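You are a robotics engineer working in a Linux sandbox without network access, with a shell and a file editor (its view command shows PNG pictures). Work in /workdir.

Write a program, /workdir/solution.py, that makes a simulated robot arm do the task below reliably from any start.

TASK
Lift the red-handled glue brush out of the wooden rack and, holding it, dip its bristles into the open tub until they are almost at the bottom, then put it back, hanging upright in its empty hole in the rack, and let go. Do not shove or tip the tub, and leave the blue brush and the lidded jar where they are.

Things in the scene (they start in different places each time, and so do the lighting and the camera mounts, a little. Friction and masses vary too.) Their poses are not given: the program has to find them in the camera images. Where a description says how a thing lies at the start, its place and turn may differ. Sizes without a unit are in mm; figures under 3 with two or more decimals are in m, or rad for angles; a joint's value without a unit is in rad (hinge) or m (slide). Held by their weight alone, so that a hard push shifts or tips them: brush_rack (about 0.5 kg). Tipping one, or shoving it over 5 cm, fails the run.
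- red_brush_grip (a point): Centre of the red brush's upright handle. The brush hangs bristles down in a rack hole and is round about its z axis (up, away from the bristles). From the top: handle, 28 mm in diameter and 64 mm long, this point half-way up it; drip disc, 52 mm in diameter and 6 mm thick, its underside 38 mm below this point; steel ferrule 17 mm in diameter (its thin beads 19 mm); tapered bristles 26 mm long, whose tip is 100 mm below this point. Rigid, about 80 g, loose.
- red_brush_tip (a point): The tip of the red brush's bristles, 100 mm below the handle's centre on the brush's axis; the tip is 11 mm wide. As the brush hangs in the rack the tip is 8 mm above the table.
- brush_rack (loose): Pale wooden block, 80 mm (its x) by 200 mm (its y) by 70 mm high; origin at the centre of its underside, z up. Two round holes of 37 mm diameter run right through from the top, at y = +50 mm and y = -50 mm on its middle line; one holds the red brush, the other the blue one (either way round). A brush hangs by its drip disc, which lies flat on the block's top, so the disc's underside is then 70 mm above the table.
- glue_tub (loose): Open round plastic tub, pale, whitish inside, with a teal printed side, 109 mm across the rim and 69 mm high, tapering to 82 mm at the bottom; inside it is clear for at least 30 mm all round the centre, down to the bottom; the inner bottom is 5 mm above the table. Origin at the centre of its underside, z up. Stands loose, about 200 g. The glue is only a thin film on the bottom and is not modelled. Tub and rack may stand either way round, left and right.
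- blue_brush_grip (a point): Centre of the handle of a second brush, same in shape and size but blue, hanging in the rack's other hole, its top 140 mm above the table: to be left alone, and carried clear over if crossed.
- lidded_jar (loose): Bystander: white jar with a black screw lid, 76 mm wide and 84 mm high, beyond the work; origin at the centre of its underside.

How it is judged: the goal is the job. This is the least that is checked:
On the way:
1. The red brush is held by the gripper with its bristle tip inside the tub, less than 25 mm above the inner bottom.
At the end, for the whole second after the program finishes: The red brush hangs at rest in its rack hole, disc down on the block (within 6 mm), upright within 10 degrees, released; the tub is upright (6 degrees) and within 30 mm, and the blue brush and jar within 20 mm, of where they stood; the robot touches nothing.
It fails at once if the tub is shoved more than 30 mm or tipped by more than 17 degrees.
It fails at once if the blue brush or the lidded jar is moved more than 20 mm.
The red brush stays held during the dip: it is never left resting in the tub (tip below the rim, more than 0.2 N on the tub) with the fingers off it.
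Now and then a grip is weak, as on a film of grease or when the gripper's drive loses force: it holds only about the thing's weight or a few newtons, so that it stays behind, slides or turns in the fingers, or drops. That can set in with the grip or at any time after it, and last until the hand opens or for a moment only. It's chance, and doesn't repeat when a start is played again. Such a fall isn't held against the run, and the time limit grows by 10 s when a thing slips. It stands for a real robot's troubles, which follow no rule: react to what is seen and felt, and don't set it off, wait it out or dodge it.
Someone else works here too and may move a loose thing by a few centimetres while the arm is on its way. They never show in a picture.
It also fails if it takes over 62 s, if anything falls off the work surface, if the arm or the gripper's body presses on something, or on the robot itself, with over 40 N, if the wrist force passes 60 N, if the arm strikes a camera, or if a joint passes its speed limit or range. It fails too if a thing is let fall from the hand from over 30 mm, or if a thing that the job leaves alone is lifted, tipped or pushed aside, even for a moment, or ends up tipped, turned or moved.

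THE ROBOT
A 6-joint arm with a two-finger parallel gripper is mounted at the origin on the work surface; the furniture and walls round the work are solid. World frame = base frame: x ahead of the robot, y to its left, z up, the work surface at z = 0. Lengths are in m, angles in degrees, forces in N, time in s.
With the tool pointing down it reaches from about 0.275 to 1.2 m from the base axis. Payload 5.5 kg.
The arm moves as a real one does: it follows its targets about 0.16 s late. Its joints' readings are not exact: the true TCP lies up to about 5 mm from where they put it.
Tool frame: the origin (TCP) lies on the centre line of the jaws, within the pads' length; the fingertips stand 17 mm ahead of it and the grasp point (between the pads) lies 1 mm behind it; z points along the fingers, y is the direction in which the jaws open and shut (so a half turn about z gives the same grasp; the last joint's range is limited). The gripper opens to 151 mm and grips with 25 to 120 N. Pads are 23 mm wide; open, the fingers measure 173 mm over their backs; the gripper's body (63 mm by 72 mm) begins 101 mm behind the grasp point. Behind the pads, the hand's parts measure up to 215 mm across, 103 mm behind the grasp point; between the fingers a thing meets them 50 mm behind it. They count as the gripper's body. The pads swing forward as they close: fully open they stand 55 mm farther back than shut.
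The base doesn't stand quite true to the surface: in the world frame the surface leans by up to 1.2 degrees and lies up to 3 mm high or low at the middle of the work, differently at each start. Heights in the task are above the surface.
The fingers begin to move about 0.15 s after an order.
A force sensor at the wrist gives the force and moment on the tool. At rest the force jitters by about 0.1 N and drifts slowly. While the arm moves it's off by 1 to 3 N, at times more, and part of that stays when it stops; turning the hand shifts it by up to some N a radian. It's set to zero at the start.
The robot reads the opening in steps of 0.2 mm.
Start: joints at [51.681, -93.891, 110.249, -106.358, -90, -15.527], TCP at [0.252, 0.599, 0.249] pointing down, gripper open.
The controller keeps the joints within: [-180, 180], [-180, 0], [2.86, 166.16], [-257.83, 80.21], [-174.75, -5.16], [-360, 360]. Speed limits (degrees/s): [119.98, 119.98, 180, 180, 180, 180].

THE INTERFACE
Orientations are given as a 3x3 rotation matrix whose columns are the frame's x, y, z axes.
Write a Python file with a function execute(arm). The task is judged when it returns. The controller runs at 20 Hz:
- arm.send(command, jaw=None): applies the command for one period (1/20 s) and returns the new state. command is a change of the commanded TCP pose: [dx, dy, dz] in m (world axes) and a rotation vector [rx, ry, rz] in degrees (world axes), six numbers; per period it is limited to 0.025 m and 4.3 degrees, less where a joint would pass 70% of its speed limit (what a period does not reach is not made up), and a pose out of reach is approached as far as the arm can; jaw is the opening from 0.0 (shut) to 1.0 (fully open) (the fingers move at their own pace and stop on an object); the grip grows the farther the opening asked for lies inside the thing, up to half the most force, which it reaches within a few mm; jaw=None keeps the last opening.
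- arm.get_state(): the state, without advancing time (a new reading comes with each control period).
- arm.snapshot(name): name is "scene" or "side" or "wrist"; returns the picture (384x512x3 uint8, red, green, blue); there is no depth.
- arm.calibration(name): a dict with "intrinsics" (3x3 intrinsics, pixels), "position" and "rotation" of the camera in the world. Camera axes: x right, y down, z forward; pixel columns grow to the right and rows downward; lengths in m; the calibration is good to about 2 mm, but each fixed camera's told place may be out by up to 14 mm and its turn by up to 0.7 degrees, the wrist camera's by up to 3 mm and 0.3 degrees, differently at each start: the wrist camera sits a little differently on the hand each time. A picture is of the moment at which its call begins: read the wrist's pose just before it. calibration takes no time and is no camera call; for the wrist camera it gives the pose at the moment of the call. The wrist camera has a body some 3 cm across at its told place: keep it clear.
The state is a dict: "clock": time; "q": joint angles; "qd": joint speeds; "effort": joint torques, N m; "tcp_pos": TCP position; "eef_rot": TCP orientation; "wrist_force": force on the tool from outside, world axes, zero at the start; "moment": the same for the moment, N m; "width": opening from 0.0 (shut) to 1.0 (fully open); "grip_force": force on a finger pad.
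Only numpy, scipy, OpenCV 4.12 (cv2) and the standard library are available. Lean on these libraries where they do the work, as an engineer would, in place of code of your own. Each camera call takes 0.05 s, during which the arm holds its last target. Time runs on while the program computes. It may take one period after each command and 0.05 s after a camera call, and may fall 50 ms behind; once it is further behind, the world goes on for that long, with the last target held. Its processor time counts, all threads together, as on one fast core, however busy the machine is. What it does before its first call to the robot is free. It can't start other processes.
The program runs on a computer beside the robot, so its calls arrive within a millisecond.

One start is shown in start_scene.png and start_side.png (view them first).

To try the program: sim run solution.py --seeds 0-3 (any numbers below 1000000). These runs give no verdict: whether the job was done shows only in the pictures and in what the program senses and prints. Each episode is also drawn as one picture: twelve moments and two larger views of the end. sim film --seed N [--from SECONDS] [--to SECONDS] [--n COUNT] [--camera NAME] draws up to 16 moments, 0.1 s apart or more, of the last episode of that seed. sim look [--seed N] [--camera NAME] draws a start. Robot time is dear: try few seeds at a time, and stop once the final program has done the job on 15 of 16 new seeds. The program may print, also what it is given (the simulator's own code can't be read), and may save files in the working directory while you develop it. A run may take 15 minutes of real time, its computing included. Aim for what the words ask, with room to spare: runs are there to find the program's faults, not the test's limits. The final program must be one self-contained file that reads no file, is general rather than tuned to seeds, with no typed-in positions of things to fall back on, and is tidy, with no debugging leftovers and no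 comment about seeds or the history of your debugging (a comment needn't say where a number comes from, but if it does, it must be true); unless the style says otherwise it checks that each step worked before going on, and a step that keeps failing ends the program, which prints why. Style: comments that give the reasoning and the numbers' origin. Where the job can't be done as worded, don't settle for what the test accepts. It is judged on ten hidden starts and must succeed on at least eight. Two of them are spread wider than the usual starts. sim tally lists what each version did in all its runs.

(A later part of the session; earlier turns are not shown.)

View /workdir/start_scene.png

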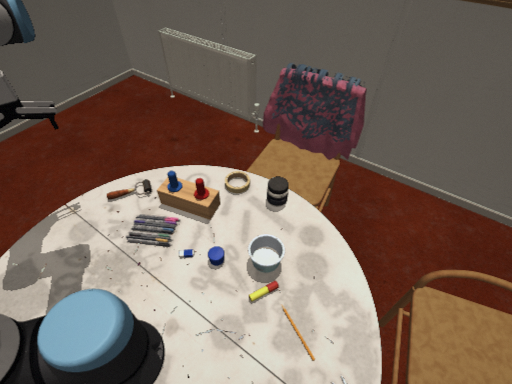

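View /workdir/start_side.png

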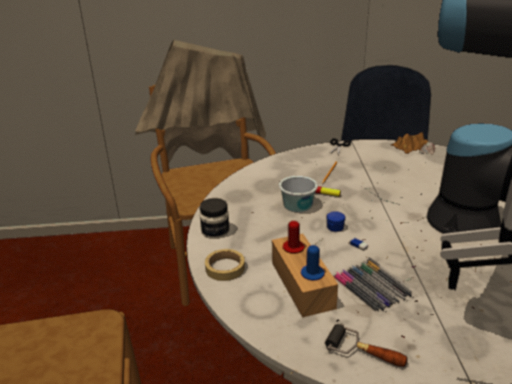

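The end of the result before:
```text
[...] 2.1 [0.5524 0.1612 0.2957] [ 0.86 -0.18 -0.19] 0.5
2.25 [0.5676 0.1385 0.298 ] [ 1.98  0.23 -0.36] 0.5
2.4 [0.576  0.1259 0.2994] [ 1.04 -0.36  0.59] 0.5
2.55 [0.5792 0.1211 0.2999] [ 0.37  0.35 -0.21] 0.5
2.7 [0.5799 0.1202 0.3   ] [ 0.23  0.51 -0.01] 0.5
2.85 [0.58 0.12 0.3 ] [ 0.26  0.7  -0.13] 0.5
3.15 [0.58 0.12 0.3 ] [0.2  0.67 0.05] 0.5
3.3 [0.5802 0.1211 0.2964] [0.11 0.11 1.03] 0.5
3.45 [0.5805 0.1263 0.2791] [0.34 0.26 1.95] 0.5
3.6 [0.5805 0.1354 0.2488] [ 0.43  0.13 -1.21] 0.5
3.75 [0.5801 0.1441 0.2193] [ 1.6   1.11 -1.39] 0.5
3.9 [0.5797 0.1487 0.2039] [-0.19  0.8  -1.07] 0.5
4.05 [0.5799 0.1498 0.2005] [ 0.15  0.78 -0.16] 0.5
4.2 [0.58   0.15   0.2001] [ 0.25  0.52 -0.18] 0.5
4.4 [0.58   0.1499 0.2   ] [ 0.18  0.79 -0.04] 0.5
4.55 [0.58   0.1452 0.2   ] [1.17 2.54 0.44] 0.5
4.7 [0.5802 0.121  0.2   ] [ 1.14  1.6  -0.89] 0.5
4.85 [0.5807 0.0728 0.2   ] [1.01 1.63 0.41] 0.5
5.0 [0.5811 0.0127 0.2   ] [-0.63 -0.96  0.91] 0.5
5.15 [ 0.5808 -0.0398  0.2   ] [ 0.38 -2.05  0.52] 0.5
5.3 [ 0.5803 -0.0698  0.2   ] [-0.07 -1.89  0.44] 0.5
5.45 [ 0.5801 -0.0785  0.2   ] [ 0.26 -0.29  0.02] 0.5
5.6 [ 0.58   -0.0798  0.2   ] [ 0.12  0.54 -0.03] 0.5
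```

```bash
cd /workdir; cat > vis.py <<'E'
import cv2
import numpy as np
from scipy import ndimage
from scipy.optimize import least_squares
from scipy.spatial.transform import Rotation

cv2.setNumThreads(1)
UP = np.array([0.0, 0.0, 1.0])
GRIP_Z=0.108; RACK_TOP=0.070; RIM_Z=0.069; RIM_R=0.048; HOLE_R=0.0185
HANDLE=[(0.014,-0.032),(0.014,0.027),(0.0125,0.0305),(0.009,0.032)]
DISC=[(0.026,-0.038),(0.026,-0.032)]
def unit(v): return v/np.linalg.norm(v,axis=-1,keepdims=True)
def spokes(n):
    a=np.arange(n)*2*np.pi/n
    return np.c_[np.cos(a),np.sin(a)]

class View:
    def __init__(self, image, calibration):
        self.image=image
        self.K=np.array(calibration['intrinsics']); self.R=np.array(calibration['rotation']); self.origin=np.array(calibration['position'])
        self._hsv=None
    def project(self, points):
        p=(points-self.origin)@self.R@self.K.T
        return p[...,:2]/p[...,2:]
    def on_plane(self,pixels,z):
        rays=np.c_[pixels,np.ones(len(pixels))]@np.linalg.inv(self.K).T@self.R.T
        return self.origin+rays*((z-self.origin[2])/rays[:,2:])
    def mask(self,colour):
        if self._hsv is None:
            self._hsv=cv2.split(cv2.cvtColor(self.image.astype(np.float32),cv2.COLOR_RGB2HSV))
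        h,s,v=self._hsv
        lo,hi,sat=COLOURS[colour]
        return (((h-lo)%360<hi-lo)&(s>sat)&(v>35)).astype(np.float32)
    def sample(self,layer,pixels):
        p=pixels.astype(np.float32)
        return cv2.remap(layer,p[...,0],p[...,1],cv2.INTER_LINEAR)
COLOURS={'red':(-12,10,0.4),'blue':(200,228,0.28),'teal':(140,200,0.15),'wood':(15,55,0.3)}

class Grid:
    def __init__(self,centre,half,step):
        t=np.arange(-half,half+step/2,step); self.step=step
        self.xy=np.stack(np.meshgrid(centre[0]+t,centre[1]+t),-1)
    def lay(self,view,layer,z):
        n=len(self.xy)
        o=np.r_[self.xy[0,0],z]
        H=view.K@view.R.T@np.c_[[self.step,0,0],[0,self.step,0],o-view.origin]
        return cv2.warpPerspective(layer,H,(n,n),flags=cv2.INTER_LINEAR|cv2.WARP_INVERSE_MAP)
    def kernel(self,inner,outer):
        n=int(outer/self.step)+2
        x,y=np.meshgrid(*[np.arange(-n,n+1)*self.step]*2)
        r=np.hypot(x,y)+1e-9
        w=((r>=inner)&(r<=outer)).astype(np.float32); w/=w.sum()
        return w,x/r,y/r
    def mean(self,layer,inner,outer):
        return cv2.filter2D(layer,-1,self.kernel(inner,outer)[0],borderType=cv2.BORDER_CONSTANT)
    def ring(self,view,z,radius,usable=None):
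        light=np.log(view.image.astype(np.float32).mean(2)+10)
        flat=cv2.GaussianBlur(self.lay(view,light,z),(0,0),0.8)
        gx,gy=cv2.Sobel(flat,-1,1,0),cv2.Sobel(flat,-1,0,1)
        weight=1/(np.hypot(gx,gy)+0.15)
        if usable is not None: weight*=self.lay(view,usable,z)
        w,ux,uy=self.kernel(radius-self.step*.7,radius+self.step*.7)
        return sum(cv2.filter2D(g*weight,-1,(w*u).astype(np.float32),borderType=cv2.BORDER_CONSTANT) for g,u in((gx,ux),(gy,uy)))
    def best(self,score):
        i=np.unravel_index(np.argmax(score),score.shape)
        return self.xy[i],float(score[i])

def brush_score(grid,view,colour):
    m=view.mask(colour)
    handle=np.mean([grid.lay(view,m,z) for z in np.linspace(0.075,0.13,5)],0)
    return handle**2*grid.mean(grid.lay(view,view.mask('wood'),RACK_TOP),0.028,0.040)

def tub_score(grid,view):
    rim=np.clip(grid.ring(view,RIM_Z,RIM_R),0,None)
    teal=grid.mean(grid.lay(view,view.mask('teal'),0.035),0,0.06)
    return rim**2*(0.5+0.5*np.clip(teal/0.02,0,1))

def snap(view,pixels,normals,reach,brightening=False):
    t=np.arange(-reach,reach+.01,.25)
    line=view.sample(view.image.astype(np.float32),pixels[:,None]+t[:,None]*normals[:,None])
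    slope=ndimage.gaussian_filter1d(line,2,axis=1,order=1,mode='nearest')
    strength=slope.mean(2) if brightening else np.linalg.norm(slope,axis=2)
    peak=strength.max(1,keepdims=True)
    near=np.abs(t-t[strength.argmax(1)][:,None])<=1.0
    w=np.clip(strength-0.6*peak,0,None)*near+1e-9
    return pixels+normals*((w@t)/w.sum(1))[:,None],peak[:,0]*4,line

def outline(view,grip,colour='red',margin=0.07):
    m=view.mask(colour)
    centre=view.project(grip); reach=margin*view.K[0,0]/np.linalg.norm(grip-view.origin)
    window=cv2.circle(np.zeros_like(m),tuple(int(c) for c in centre),int(reach),1,-1)
    m=cv2.morphologyEx(m*window,cv2.MORPH_OPEN,np.ones((3,3)))
    contours=cv2.findContours(m.astype(np.uint8),cv2.RETR_EXTERNAL,cv2.CHAIN_APPROX_NONE)[0]
    if not contours: return np.zeros((0,2))
    c=max(contours,key=cv2.contourArea)[:,0].astype(float)
    tangent=ndimage.gaussian_filter1d(c,2,axis=0,order=1,mode='wrap')
    normals=unit(np.c_[-tangent[:,1],tangent[:,0]]+1e-9)
    pts,_,line=snap(view,c+0.8*normals,normals,2.0)
    return pts[line[:,-1].max(1)>55]

CIRCLE=spokes(32); SIDES=spokes(64)
def off_outline(view,pixels,grip,axis):
    u=unit(np.cross(axis,[0.31,0.93,0.2])); ring=CIRCLE@np.array([u,np.cross(axis,u)])
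    a,b=view.project(np.array([grip-0.03*axis,grip+0.03*axis]))
    d=unit(b-a+1e-9); sides=SIDES@np.array([d,[-d[1],d[0]]])
    along=pixels@sides.T
    out=[]
    for part in (HANDLE,DISC):
        hull=view.project(np.concatenate([grip+h*axis+r*ring for r,h in part]))
        out.append((along-(hull@sides.T).max(0)).max(1))
    return np.minimum(*out)

def fit_upright(views,grip,colour='red'):
    edges=[outline(v,grip,colour) for v in views]
    f=lambda p: np.concatenate([off_outline(v,e,p/1000,UP) for v,e in zip(views,edges)])
    r=least_squares(f,grip*1000,loss='soft_l1',f_scale=0.5,max_nfev=25,diff_step=None)
    return r.x/1000,np.mean(np.abs(r.fun)<1),np.std(r.fun),edges

def ring_edges(view,centre,radius,reach,usable=None):
    out=np.c_[spokes(90),np.zeros(90)]
    px=view.project(centre+radius*out); normals=unit(view.project(centre+1.05*radius*out)-px)
    pts,strength,_=snap(view,px,normals,reach,True)
    ok=strength>2
    if usable is not None: ok&=view.sample(usable,pts[None])[0]>.99
    return pts[ok]
def fit_ring(views,centre,radius,free_r=False):
    for reach in (3.5,2):
        edges=[ring_edges(v,centre,radius,reach) for v in views]
        def f(p):
            return np.concatenate([np.linalg.norm(v.on_plane(e,p[2]/1000)[:,:2]*1000-p[:2],axis=1)-(p[3] if free_r else radius*1000) for v,e in zip(views,edges)])
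        r=least_squares(f,np.r_[centre,[radius]*free_r]*1000,loss='cauchy',f_scale=0.5)
        centre=r.x[:3]/1000
    return r.x,np.sum(np.abs(r.fun)<1)/90/len(views)
E
cat > t.py <<'E'
from vis import *
import pickle,glob,time
np.set_printoptions(precision=4,suppress=True)
F=[pickle.load(open(f,'rb'))[0] for f in sorted(glob.glob('d/p1_*.pkl'))]
tiles=[]
for D in F:
    V=[View(d[2],d[1]) for d in D]
    g=Grid((0.6,0),0.6,0.004); t=time.process_time()
    res={}
    for name in ('red','blue','tub'):
        S=[tub_score(g,v) if name=='tub' else brush_score(g,v,name) for v in V[:2]]
        line=[]
        for s in S:
            p,b=g.best(s); s2=s*(np.linalg.norm(g.xy-p,axis=2)>.06); line.append(f'{p} {b:.2f}/{s2.max():.2f}')
        tot=sum(ndimage.gaussian_filter(ndimage.maximum_filter(s,7),3) for s in S)
        p,b=g.best(tot); res[name]=p
        print(name,line,p,round(b,2),round((tot*(np.linalg.norm(g.xy-p,axis=2)>.08)).max(),2))
    print('t',time.process_time()-t)
    W=[V[2],V[5],V[6]]
    good=[]
    for v in W:
        u=v.project(np.r_[res['red'],.108])
        if 40<u[1]<190:
            t=time.process_time(); r=fit_upright([v],np.r_[res['red'],.108]); print('  red',r[0],r[1:3],time.process_time()-t); good.append(v)
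    if len(good)>1: print('  both',fit_upright(good,np.r_[res['red'],.108])[:3])
    good=[]
    for v in W:
        u=v.project(np.r_[res['tub'],.069])
        if 30<u[1]<200:
            g=Grid(res['tub'],.15,.002); s=g.ring(v,RIM_Z,RIM_R); p,b=g.best(s); good.append(v)
            print('  tub',p,b,(s*(np.linalg.norm(g.xy-p,axis=2)>.015)).max(),fit_ring([v],np.r_[p,RIM_Z],RIM_R))
    if len(good)>1: print('  both',fit_ring(good,np.r_[p,RIM_Z],RIM_R,True))
E
python3 t.py
```

```text
red ['[ 0.568 -0.184] 0.87/0.74', '[ 0.564 -0.192] 0.84/0.33'] [ 0.564 -0.188] 1.58 0.7
blue ['[ 0.532 -0.088] 0.83/0.03', '[ 0.524 -0.096] 0.85/0.36'] [ 0.528 -0.092] 1.55 0.31
tub ['[0.608 0.096] 0.39/0.32', '[0.528 0.364] 0.43/0.37'] [0.528 0.368] 0.38 0.35
t 0.25588273699999986
red ['[0.492 0.176] 0.84/0.71', '[0.516 0.184] 0.72/0.19'] [0.504 0.176] 1.28 0.64
blue ['[0.524 0.276] 0.80/0.23', '[0.54  0.276] 0.86/0.27'] [0.532 0.276] 1.39 0.19
tub ['[ 0.536 -0.148] 0.38/0.32', '[0.552 0.044] 0.36/0.36'] [0.548 0.044] 0.37 0.37
t 0.23635807500000006
  red [0.5019 0.1553 0.1   ] (np.float64(1.0), np.float64(0.2745493956265677)) 0.027408762000000086
  red [0.5011 0.1548 0.1019] (np.float64(1.0), np.float64(0.3285643964000242)) 0.029516869999999917
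  both (array([0.5019, 0.1555, 0.1041]), np.float64(0.995475113122172), np.float64(0.4185307148025647))
  tub [0.644 0.13 ] 0.7431179881095886 0.53447175 (array([648.4016, 126.9408,  54.1606]), np.float64(0.6555555555555556))
  tub [ 0.604 -0.1  ] 0.4900578260421753 0.48477995 (array([ 604.7949, -100.8507,   67.2006]), np.float64(0.9666666666666667))
  both (array([ 605.0301, -101.798 ,   64.0713,   48.3862]), np.float64(0.65))
red ['[0.508 0.088] 0.81/0.74', '[0.5   0.096] 0.87/0.36'] [0.504 0.088] 1.51 0.68
blue ['[ 0.464 -0.008] 0.79/0.04', '[0.46  0.004] 0.59/0.21'] [ 0.464 -0.004] 1.22 0.2
tub ['[0.608 0.092] 0.30/0.22', '[ 0.528 -0.128] 0.39/0.38'] [ 0.528 -0.132] 0.35 0.35
t 0.23769534700000006
  red [0.504  0.0722 0.0979] (np.float64(1.0), np.float64(0.20528562404189815)) 0.023116368000000165
red ['[ 0.464 -0.032] 0.88/0.51', '[ 0.464 -0.044] 0.88/0.36'] [ 0.464 -0.036] 1.6 0.42
blue ['[ 0.472 -0.128] 0.83/0.03', '[ 0.472 -0.144] 0.53/0.21'] [ 0.472 -0.132] 1.24 0.15
tub ['[0.596 0.092] 0.39/0.25', '[0.532 0.304] 0.51/0.39'] [0.516 0.22 ] 0.44 0.43
t 0.22200253199999986
  red [ 0.4661 -0.0355  0.0964] (np.float64(1.0), np.float64(0.33180784694002896)) 0.017275134000000136
  tub [0.52 0.22] 0.900783896446228 0.43543255 (array([520.3281, 219.8662,  64.9455]), np.float64(1.0))
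  tub [0.52 0.22] 0.8090647459030151 0.46520543 (array([520.3398, 220.0402,  66.401 ]), np.float64(1.0))
  both (array([520.4245, 219.9105,  66.4268,  47.9134]), np.float64(1.0))
red ['[0.508 0.104] 0.84/0.76', '[0.516 0.096] 0.69/0.22'] [0.512 0.1  ] 1.37 0.71
blue ['[0.536 0.2  ] 0.80/0.14', '[0.544 0.192] 0.87/0.36'] [0.54 0.2 ] 1.46 0.16
tub ['[ 0.04 -0.02] 0.33/0.31', '[ 0.48  -0.208] 0.65/0.57'] [ 0.48  -0.208] 0.62 0.53
t 0.15103838299999994
  red [0.5159 0.0893 0.094 ] (np.float64(1.0), np.float64(0.18621993588386865)) 0.017962581000000366
red ['[ 0.576 -0.164] 0.84/0.75', '[ 0.58  -0.156] 0.89/0.36'] [ 0.576 -0.164] 1.56 0.7
blue ['[ 0.56  -0.264] 0.81/0.03', '[ 0.564 -0.264] 0.35/0.13'] [ 0.56  -0.264] 1.05 0.09
tub ['[0.6   0.092] 0.40/0.28', '[0.472 0.22 ] 0.66/0.41'] [0.472 0.22 ] 0.59 0.47
t 0.23696129600000004
  tub [0.452 0.122] 0.6650863885879517 0.36630413 (array([452.4924, 122.7363,  68.4323]), np.float64(0.7555555555555555))
  tub [0.452 0.122] 0.42902618646621704 0.34889802 (array([452.2669, 123.1857,  68.9226]), np.float64(0.6))
  both (array([452.9341, 123.2756,  70.1018,  47.9207]), np.float64(0.6555555555555556))
```

```bash
cd /workdir; cat > t2.py <<'E'
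from vis import *
import pickle,glob,time
F=[pickle.load(open(f,'rb'))[0] for f in sorted(glob.glob('d/p1_*.pkl'))]
rows=[]
for D in F:
    V=[View(d[2],d[1]) for d in D]; r=[]
    for v in V[:2]:
        im=cv2.GaussianBlur(v.image.astype(np.float32),(0,0),0.8)+8
        c=np.log(im[...,1]/im[...,0]); table=(im.mean(2)>np.percentile(im.mean(2),85)); c-=np.median(c[table])
        r.append(cv2.applyColorMap(np.clip(c*600+60,0,255).astype(np.uint8),cv2.COLORMAP_JET)[130:330,100:400])
        g=Grid((0.55,0.05),0.4,0.004); s=g.ring(v,RIM_Z,RIM_R)
        r.append(cv2.applyColorMap(np.clip(s*300,0,255).astype(np.uint8),cv2.COLORMAP_JET)[:200,:200])
    rows.append(np.hstack(r))
cv2.imwrite('m.png',cv2.resize(np.vstack(rows),None,fx=1.4,fy=1.4))
T=[]
for i,k,p in [(1,2,(.502,.155)),(1,5,(.502,.155)),(2,2,(.504,.072)),(3,6,(.466,-.035)),(4,2,(.516,.089)),(5,6,(.57,-.16)),(5,1,(.58,-.156)),(3,1,(.464,-.044))]:
    v=View(F[i][k][2],F[i][k][1]); g,_,_,e=fit_upright([v],np.r_[p,.108]); print(g)
    c=v.project(g).astype(int)-40; im=cv2.resize(v.image[c[1]:c[1]+80,c[0]:c[0]+80,::-1],None,fx=6,fy=6,interpolation=cv2.INTER_NEAREST)
    for q in e[0]: cv2.circle(im,tuple(((q-c+.5)*6).astype(int)),1,(0,255,0),-1)
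    for r,h in HANDLE+DISC:
        q=v.project(g+np.c_[CIRCLE*r,np.full(32,h)]); cv2.polylines(im,[((q-c+.5)*6).astype(np.int32)],True,(255,255,255))
    T.append(im)
cv2.imwrite('m2.png',np.vstack([np.hstack(T[:4]),np.hstack(T[4:])]))
E
python3 t2.py
```

View /workdir/m.png

View /workdir/m2.png

```text
[0.50194905 0.15534742 0.09995162]
[0.50105185 0.1547643  0.10191477]
[0.50396972 0.07217124 0.09788002]
[ 0.466056   -0.03554184  0.09640757]
[0.51594761 0.08931443 0.09404198]
[ 0.58057483 -0.1737656   0.09334884]
[ 0.57515543 -0.2493411   0.05354883]
[ 0.4578011  -0.08955638  0.07766892]
```

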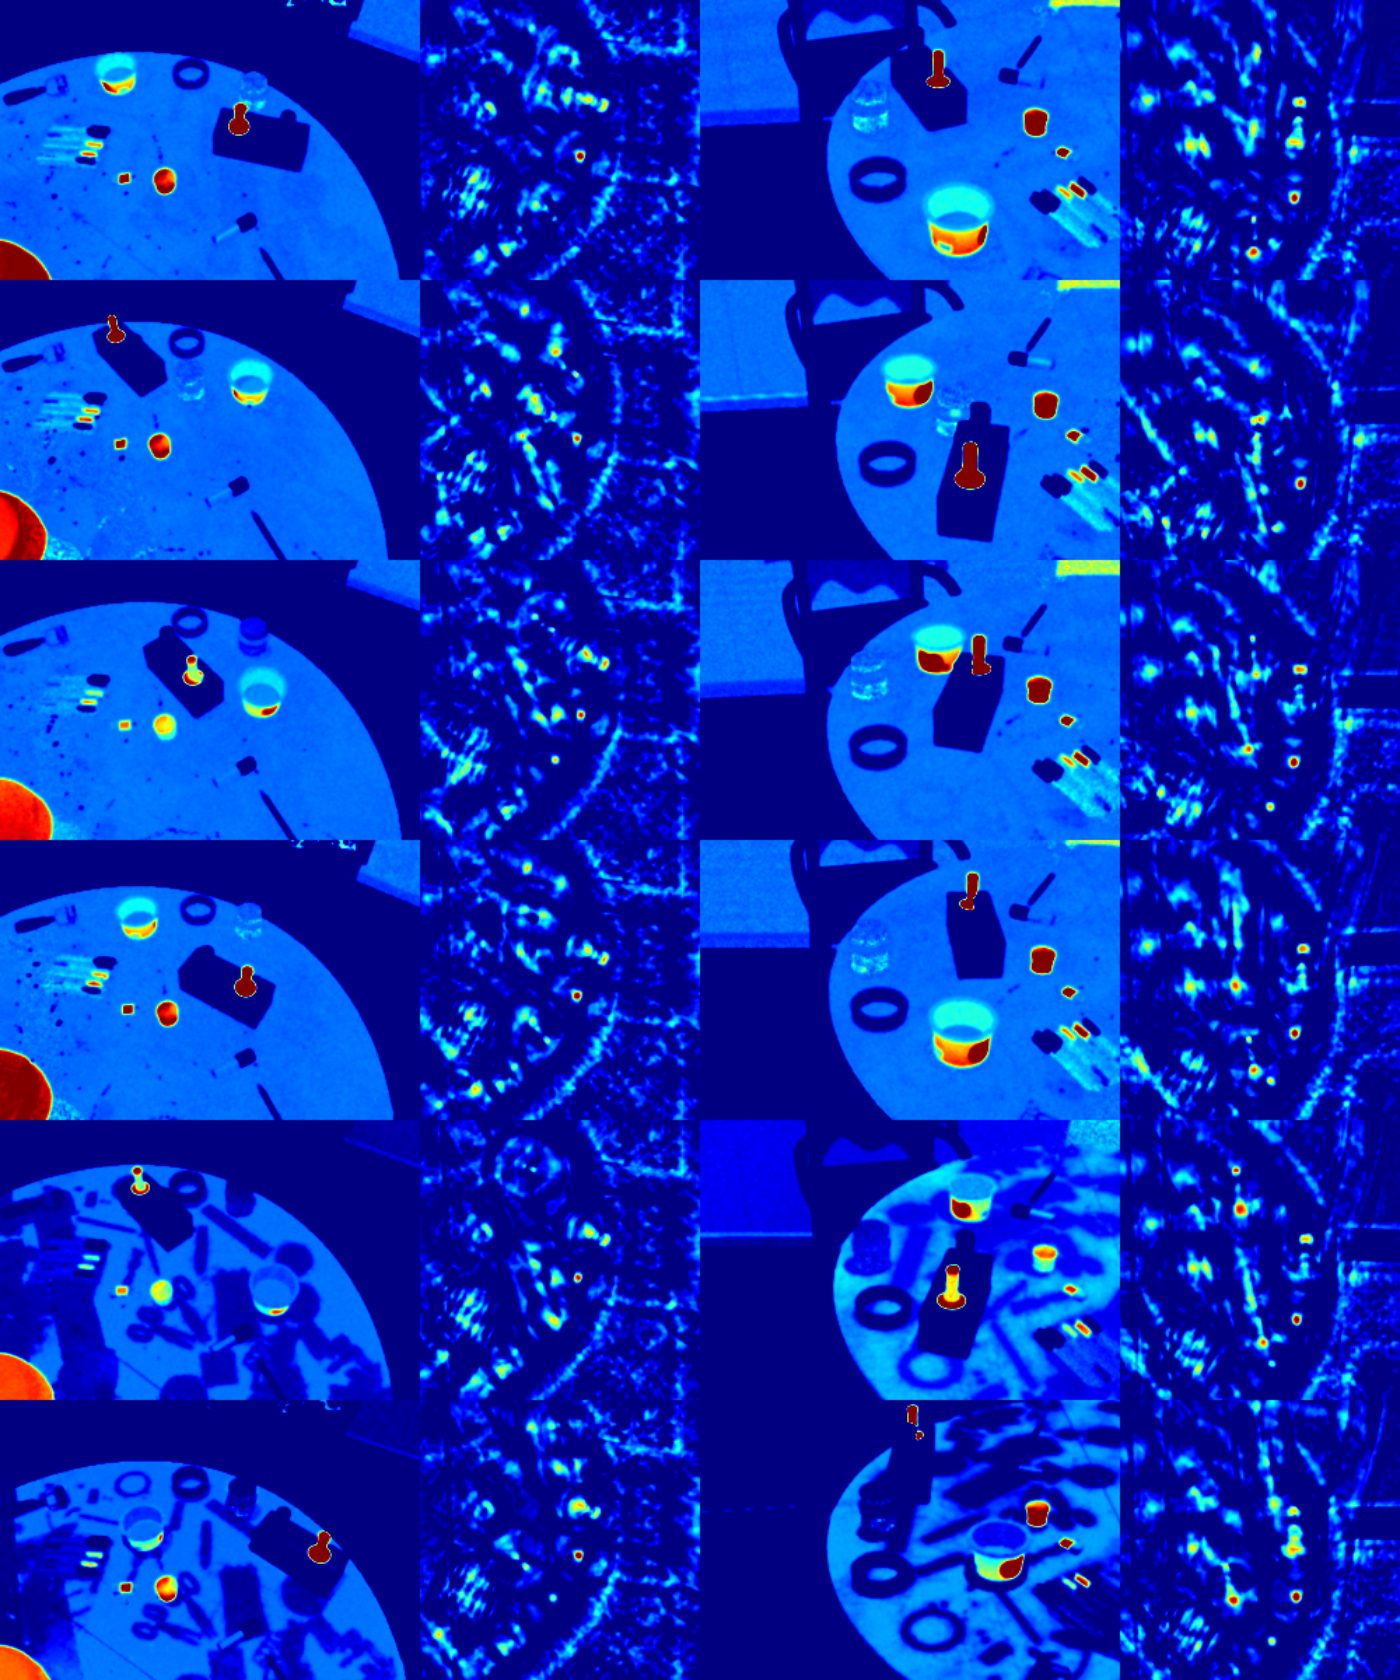

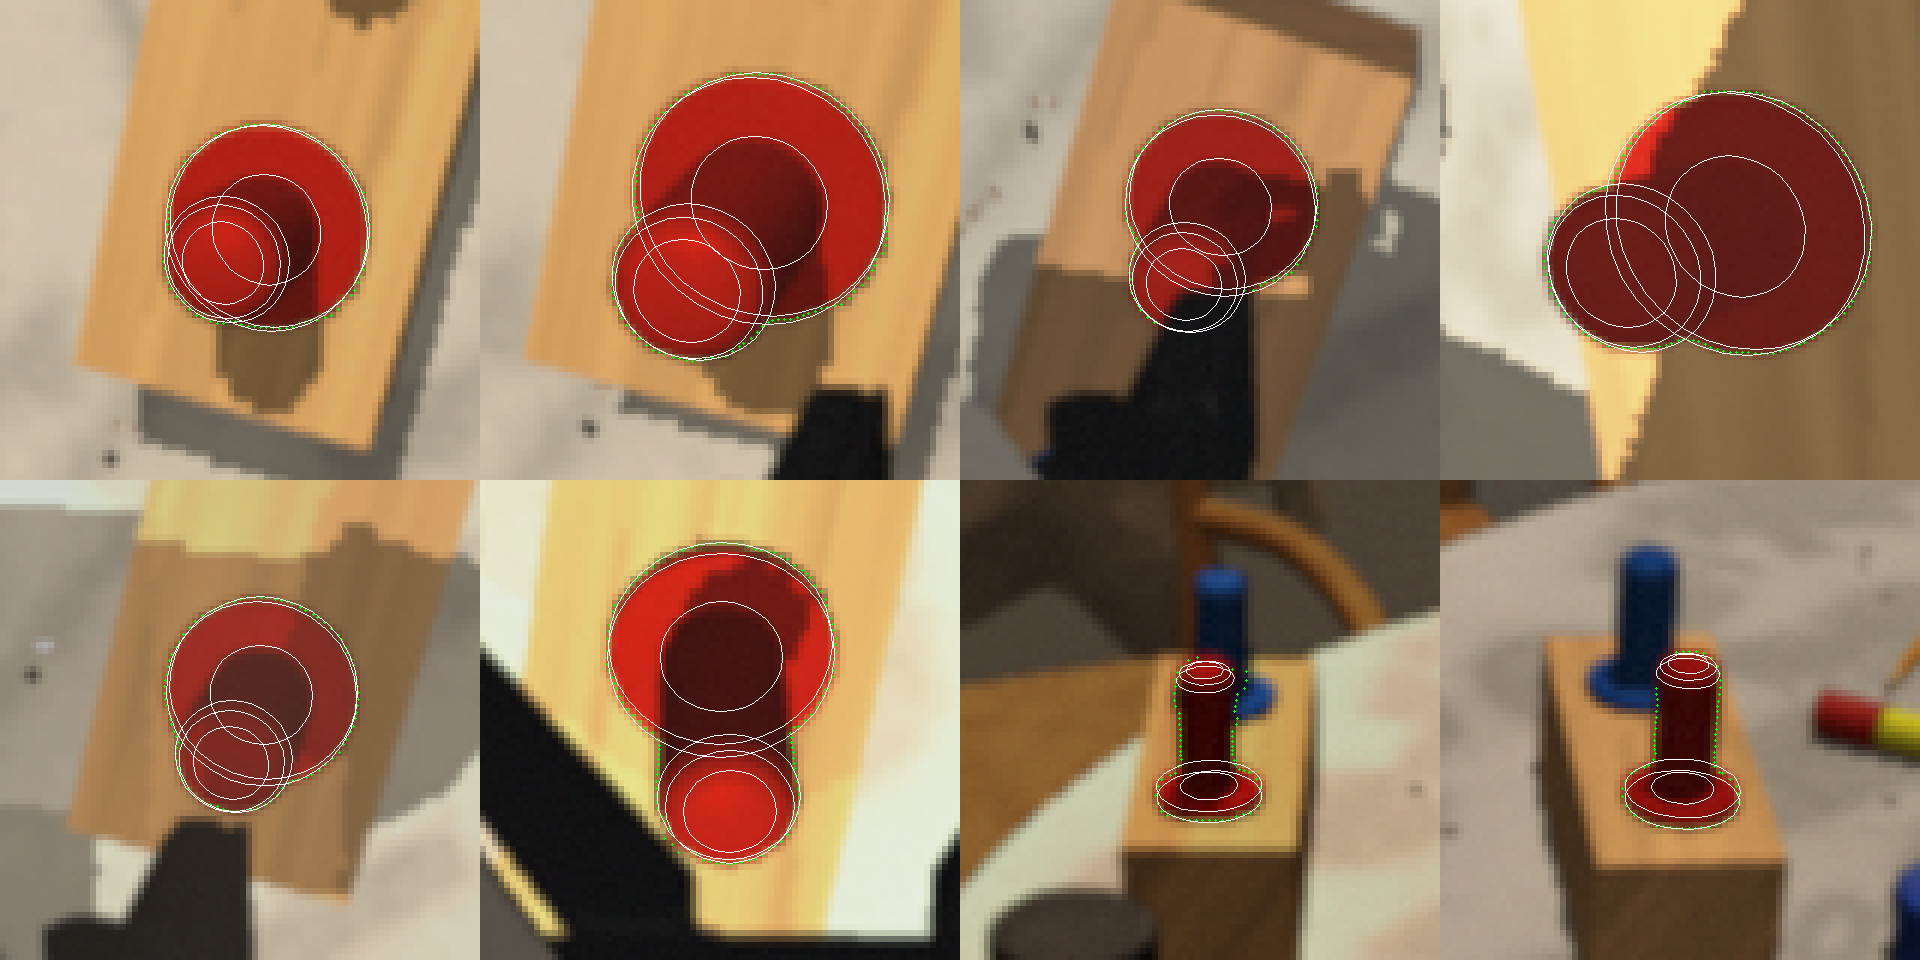

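```bash
cd /workdir; python3 - <<'E'
s=open('vis.py').read()
s=s.replace("line=view.sample(view.image.astype(np.float32),pixels[:,None]+t[:,None]*normals[:,None])\n    slope=ndimage.gaussian_filter1d(line,2,","line=view.sample(view.image.astype(np.float32),pixels[:,None]+t[:,None]*normals[:,None])\n    lin=view.sample(((view.image/255.)**GAMMA*255).astype(np.float32),pixels[:,None]+t[:,None]*normals[:,None])\n    slope=ndimage.gaussian_filter1d(lin,2,")
s=s.replace("UP = ","GAMMA=2.2\nUP = ",1).replace("ok=strength>2","ok=strength>0.5")
s=s.replace("""    teal=grid.mean(grid.lay(view,view.mask('teal'),0.035),0,0.06)
    return rim**2*(0.5+0.5*np.clip(teal/0.02,0,1))""","""    r,g,b=cv2.split(np.log(cv2.GaussianBlur(view.image.astype(np.float32),(0,0),0.8)+8))
    grey=(np.abs(r-b)<0.3)&(g>np.log(50))&(g<np.log(190))
    teal=(g-r>np.median((g-r)[grey])+0.13)&(b-g<0.7*(g-r))
    teal=grid.mean(grid.lay(view,teal.astype(np.float32),0.035),0,0.06)
    return rim*np.clip(teal/0.1,0,1)""")
open('vis.py','w').write(s)
E
sed -i 's/Grid((0.6,0),0.6,0.004)/Grid((0.6,0),0.6,0.003)/' t.py; python3 t.py
```

```text
red ['[ 0.57  -0.183] 0.88/0.75', '[ 0.567 -0.192] 0.84/0.34'] [ 0.564 -0.186] 1.64 0.72
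blue ['[ 0.534 -0.087] 0.87/0.03', '[ 0.525 -0.096] 0.86/0.36'] [ 0.528 -0.09 ] 1.62 0.27
tub ['[ 0.054 -0.024] 0.55/0.49', '[0.531 0.366] 0.73/0.56'] [0.531 0.273] 0.72 0.68
t 0.35239360099999995
  tub [0.533 0.273] 0.8483825325965881 0.34712029 (array([532.9923, 271.9533,  70.5553]), np.float64(1.0))
  tub [0.533 0.273] 0.8543219566345215 0.35044593 (array([532.819 , 272.419 ,  70.4355]), np.float64(0.9888888888888889))
  both (array([532.5768, 272.6383,  67.1303,  48.4245]), np.float64(1.0))
red ['[0.492 0.174] 0.86/0.71', '[0.516 0.183] 0.72/0.21'] [0.504 0.177] 1.32 0.65
blue ['[0.522 0.276] 0.83/0.20', '[0.54  0.273] 0.86/0.33'] [0.534 0.276] 1.44 0.18
tub ['[ 0.594 -0.081] 0.60/0.60', '[0.624 0.021] 0.37/0.32'] [ 0.591 -0.081] 0.56 0.55
t 0.2346063009999999
  red [0.5034 0.1565 0.1089] (np.float64(0.9680851063829787), np.float64(0.4093998873724413)) 0.024865106000000026
  red [0.5021 0.1561 0.1068] (np.float64(0.9291338582677166), np.float64(0.5843423307066875)) 0.021474896999999826
  both (array([0.5027, 0.1565, 0.1083]), np.float64(0.9321266968325792), np.float64(0.5836311929616432))
  tub [ 0.605 -0.099] 0.7830461859703064 0.48575175 (array([ 604.6623, -100.2282,   68.8908]), np.float64(0.9666666666666667))
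red ['[0.507 0.087] 0.83/0.76', '[0.498 0.096] 0.86/0.36'] [0.504 0.09 ] 1.58 0.7
blue ['[ 0.465 -0.009] 0.83/0.04', '[0.459 0.003] 0.60/0.22'] [ 0.462 -0.006] 1.3 0.2
tub ['[ 0.525 -0.153] 0.49/0.48', '[ 0.525 -0.126] 0.62/0.56'] [ 0.525 -0.135] 0.59 0.52
t 0.2666796790000001
  red [0.505  0.0743 0.1037] (np.float64(1.0), np.float64(0.300133492953698)) 0.027174525999999588
red ['[ 0.462 -0.03 ] 0.89/0.46', '[ 0.465 -0.045] 0.87/0.36'] [ 0.462 -0.036] 1.65 0.4
blue ['[ 0.471 -0.126] 0.85/0.03', '[ 0.471 -0.147] 0.56/0.26'] [ 0.471 -0.132] 1.3 0.14
tub ['[0.513 0.222] 0.52/0.49', '[0.531 0.303] 0.69/0.61'] [0.513 0.219] 0.92 0.63
t 0.2530600270000001
  red [ 0.4673 -0.0351  0.1003] (np.float64(1.0), np.float64(0.32452620355703476)) 0.021494435999999784
  tub [0.521 0.221] 0.9000124931335449 0.42452103 (array([520.5505, 219.8037,  67.0321]), np.float64(1.0))
  tub [0.521 0.221] 0.825237512588501 0.46743375 (array([520.4853, 220.1429,  67.4402]), np.float64(1.0))
  both (array([520.2906, 219.9496,  65.4704,  48.2205]), np.float64(1.0))
red ['[0.507 0.102] 0.85/0.76', '[0.516 0.096] 0.70/0.22'] [0.513 0.102] 1.43 0.73
blue ['[0.534 0.201] 0.82/0.13', '[0.543 0.192] 0.87/0.35'] [0.54  0.198] 1.53 0.16
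tub ['[ 0.039 -0.021] 0.54/0.40', '[ 0.48  -0.207] 0.79/0.74'] [ 0.477 -0.21 ] 0.93 0.7
t 0.2661131590000001
  red [0.5168 0.0913 0.1011] (np.float64(1.0), np.float64(0.23707981972533632)) 0.01914200399999988
red ['[ 0.573 -0.168] 0.85/0.76', '[ 0.576 -0.159] 0.89/0.36'] [ 0.579 -0.165] 1.62 0.72
blue ['[ 0.561 -0.264] 0.82/0.03', '[ 0.561 -0.261] 0.38/0.18'] [ 0.561 -0.264] 1.11 0.08
tub ['[0.45  0.126] 0.55/0.47', '[0.474 0.219] 0.78/0.60'] [0.45  0.123] 0.98 0.74
t 0.2377915559999999
  tub [0.452 0.123] 0.6567476987838745 0.3654589 (array([453.3821, 123.4348,  71.4761]), np.float64(0.7444444444444445))
  tub [0.452 0.123] 0.4228644073009491 0.3830378 (array([452.7802, 123.7362,  70.4441]), np.float64(0.5888888888888889))
  both (array([453.4801, 123.758 ,  70.6598,  48.4516]), np.float64(0.7111111111111111))
```

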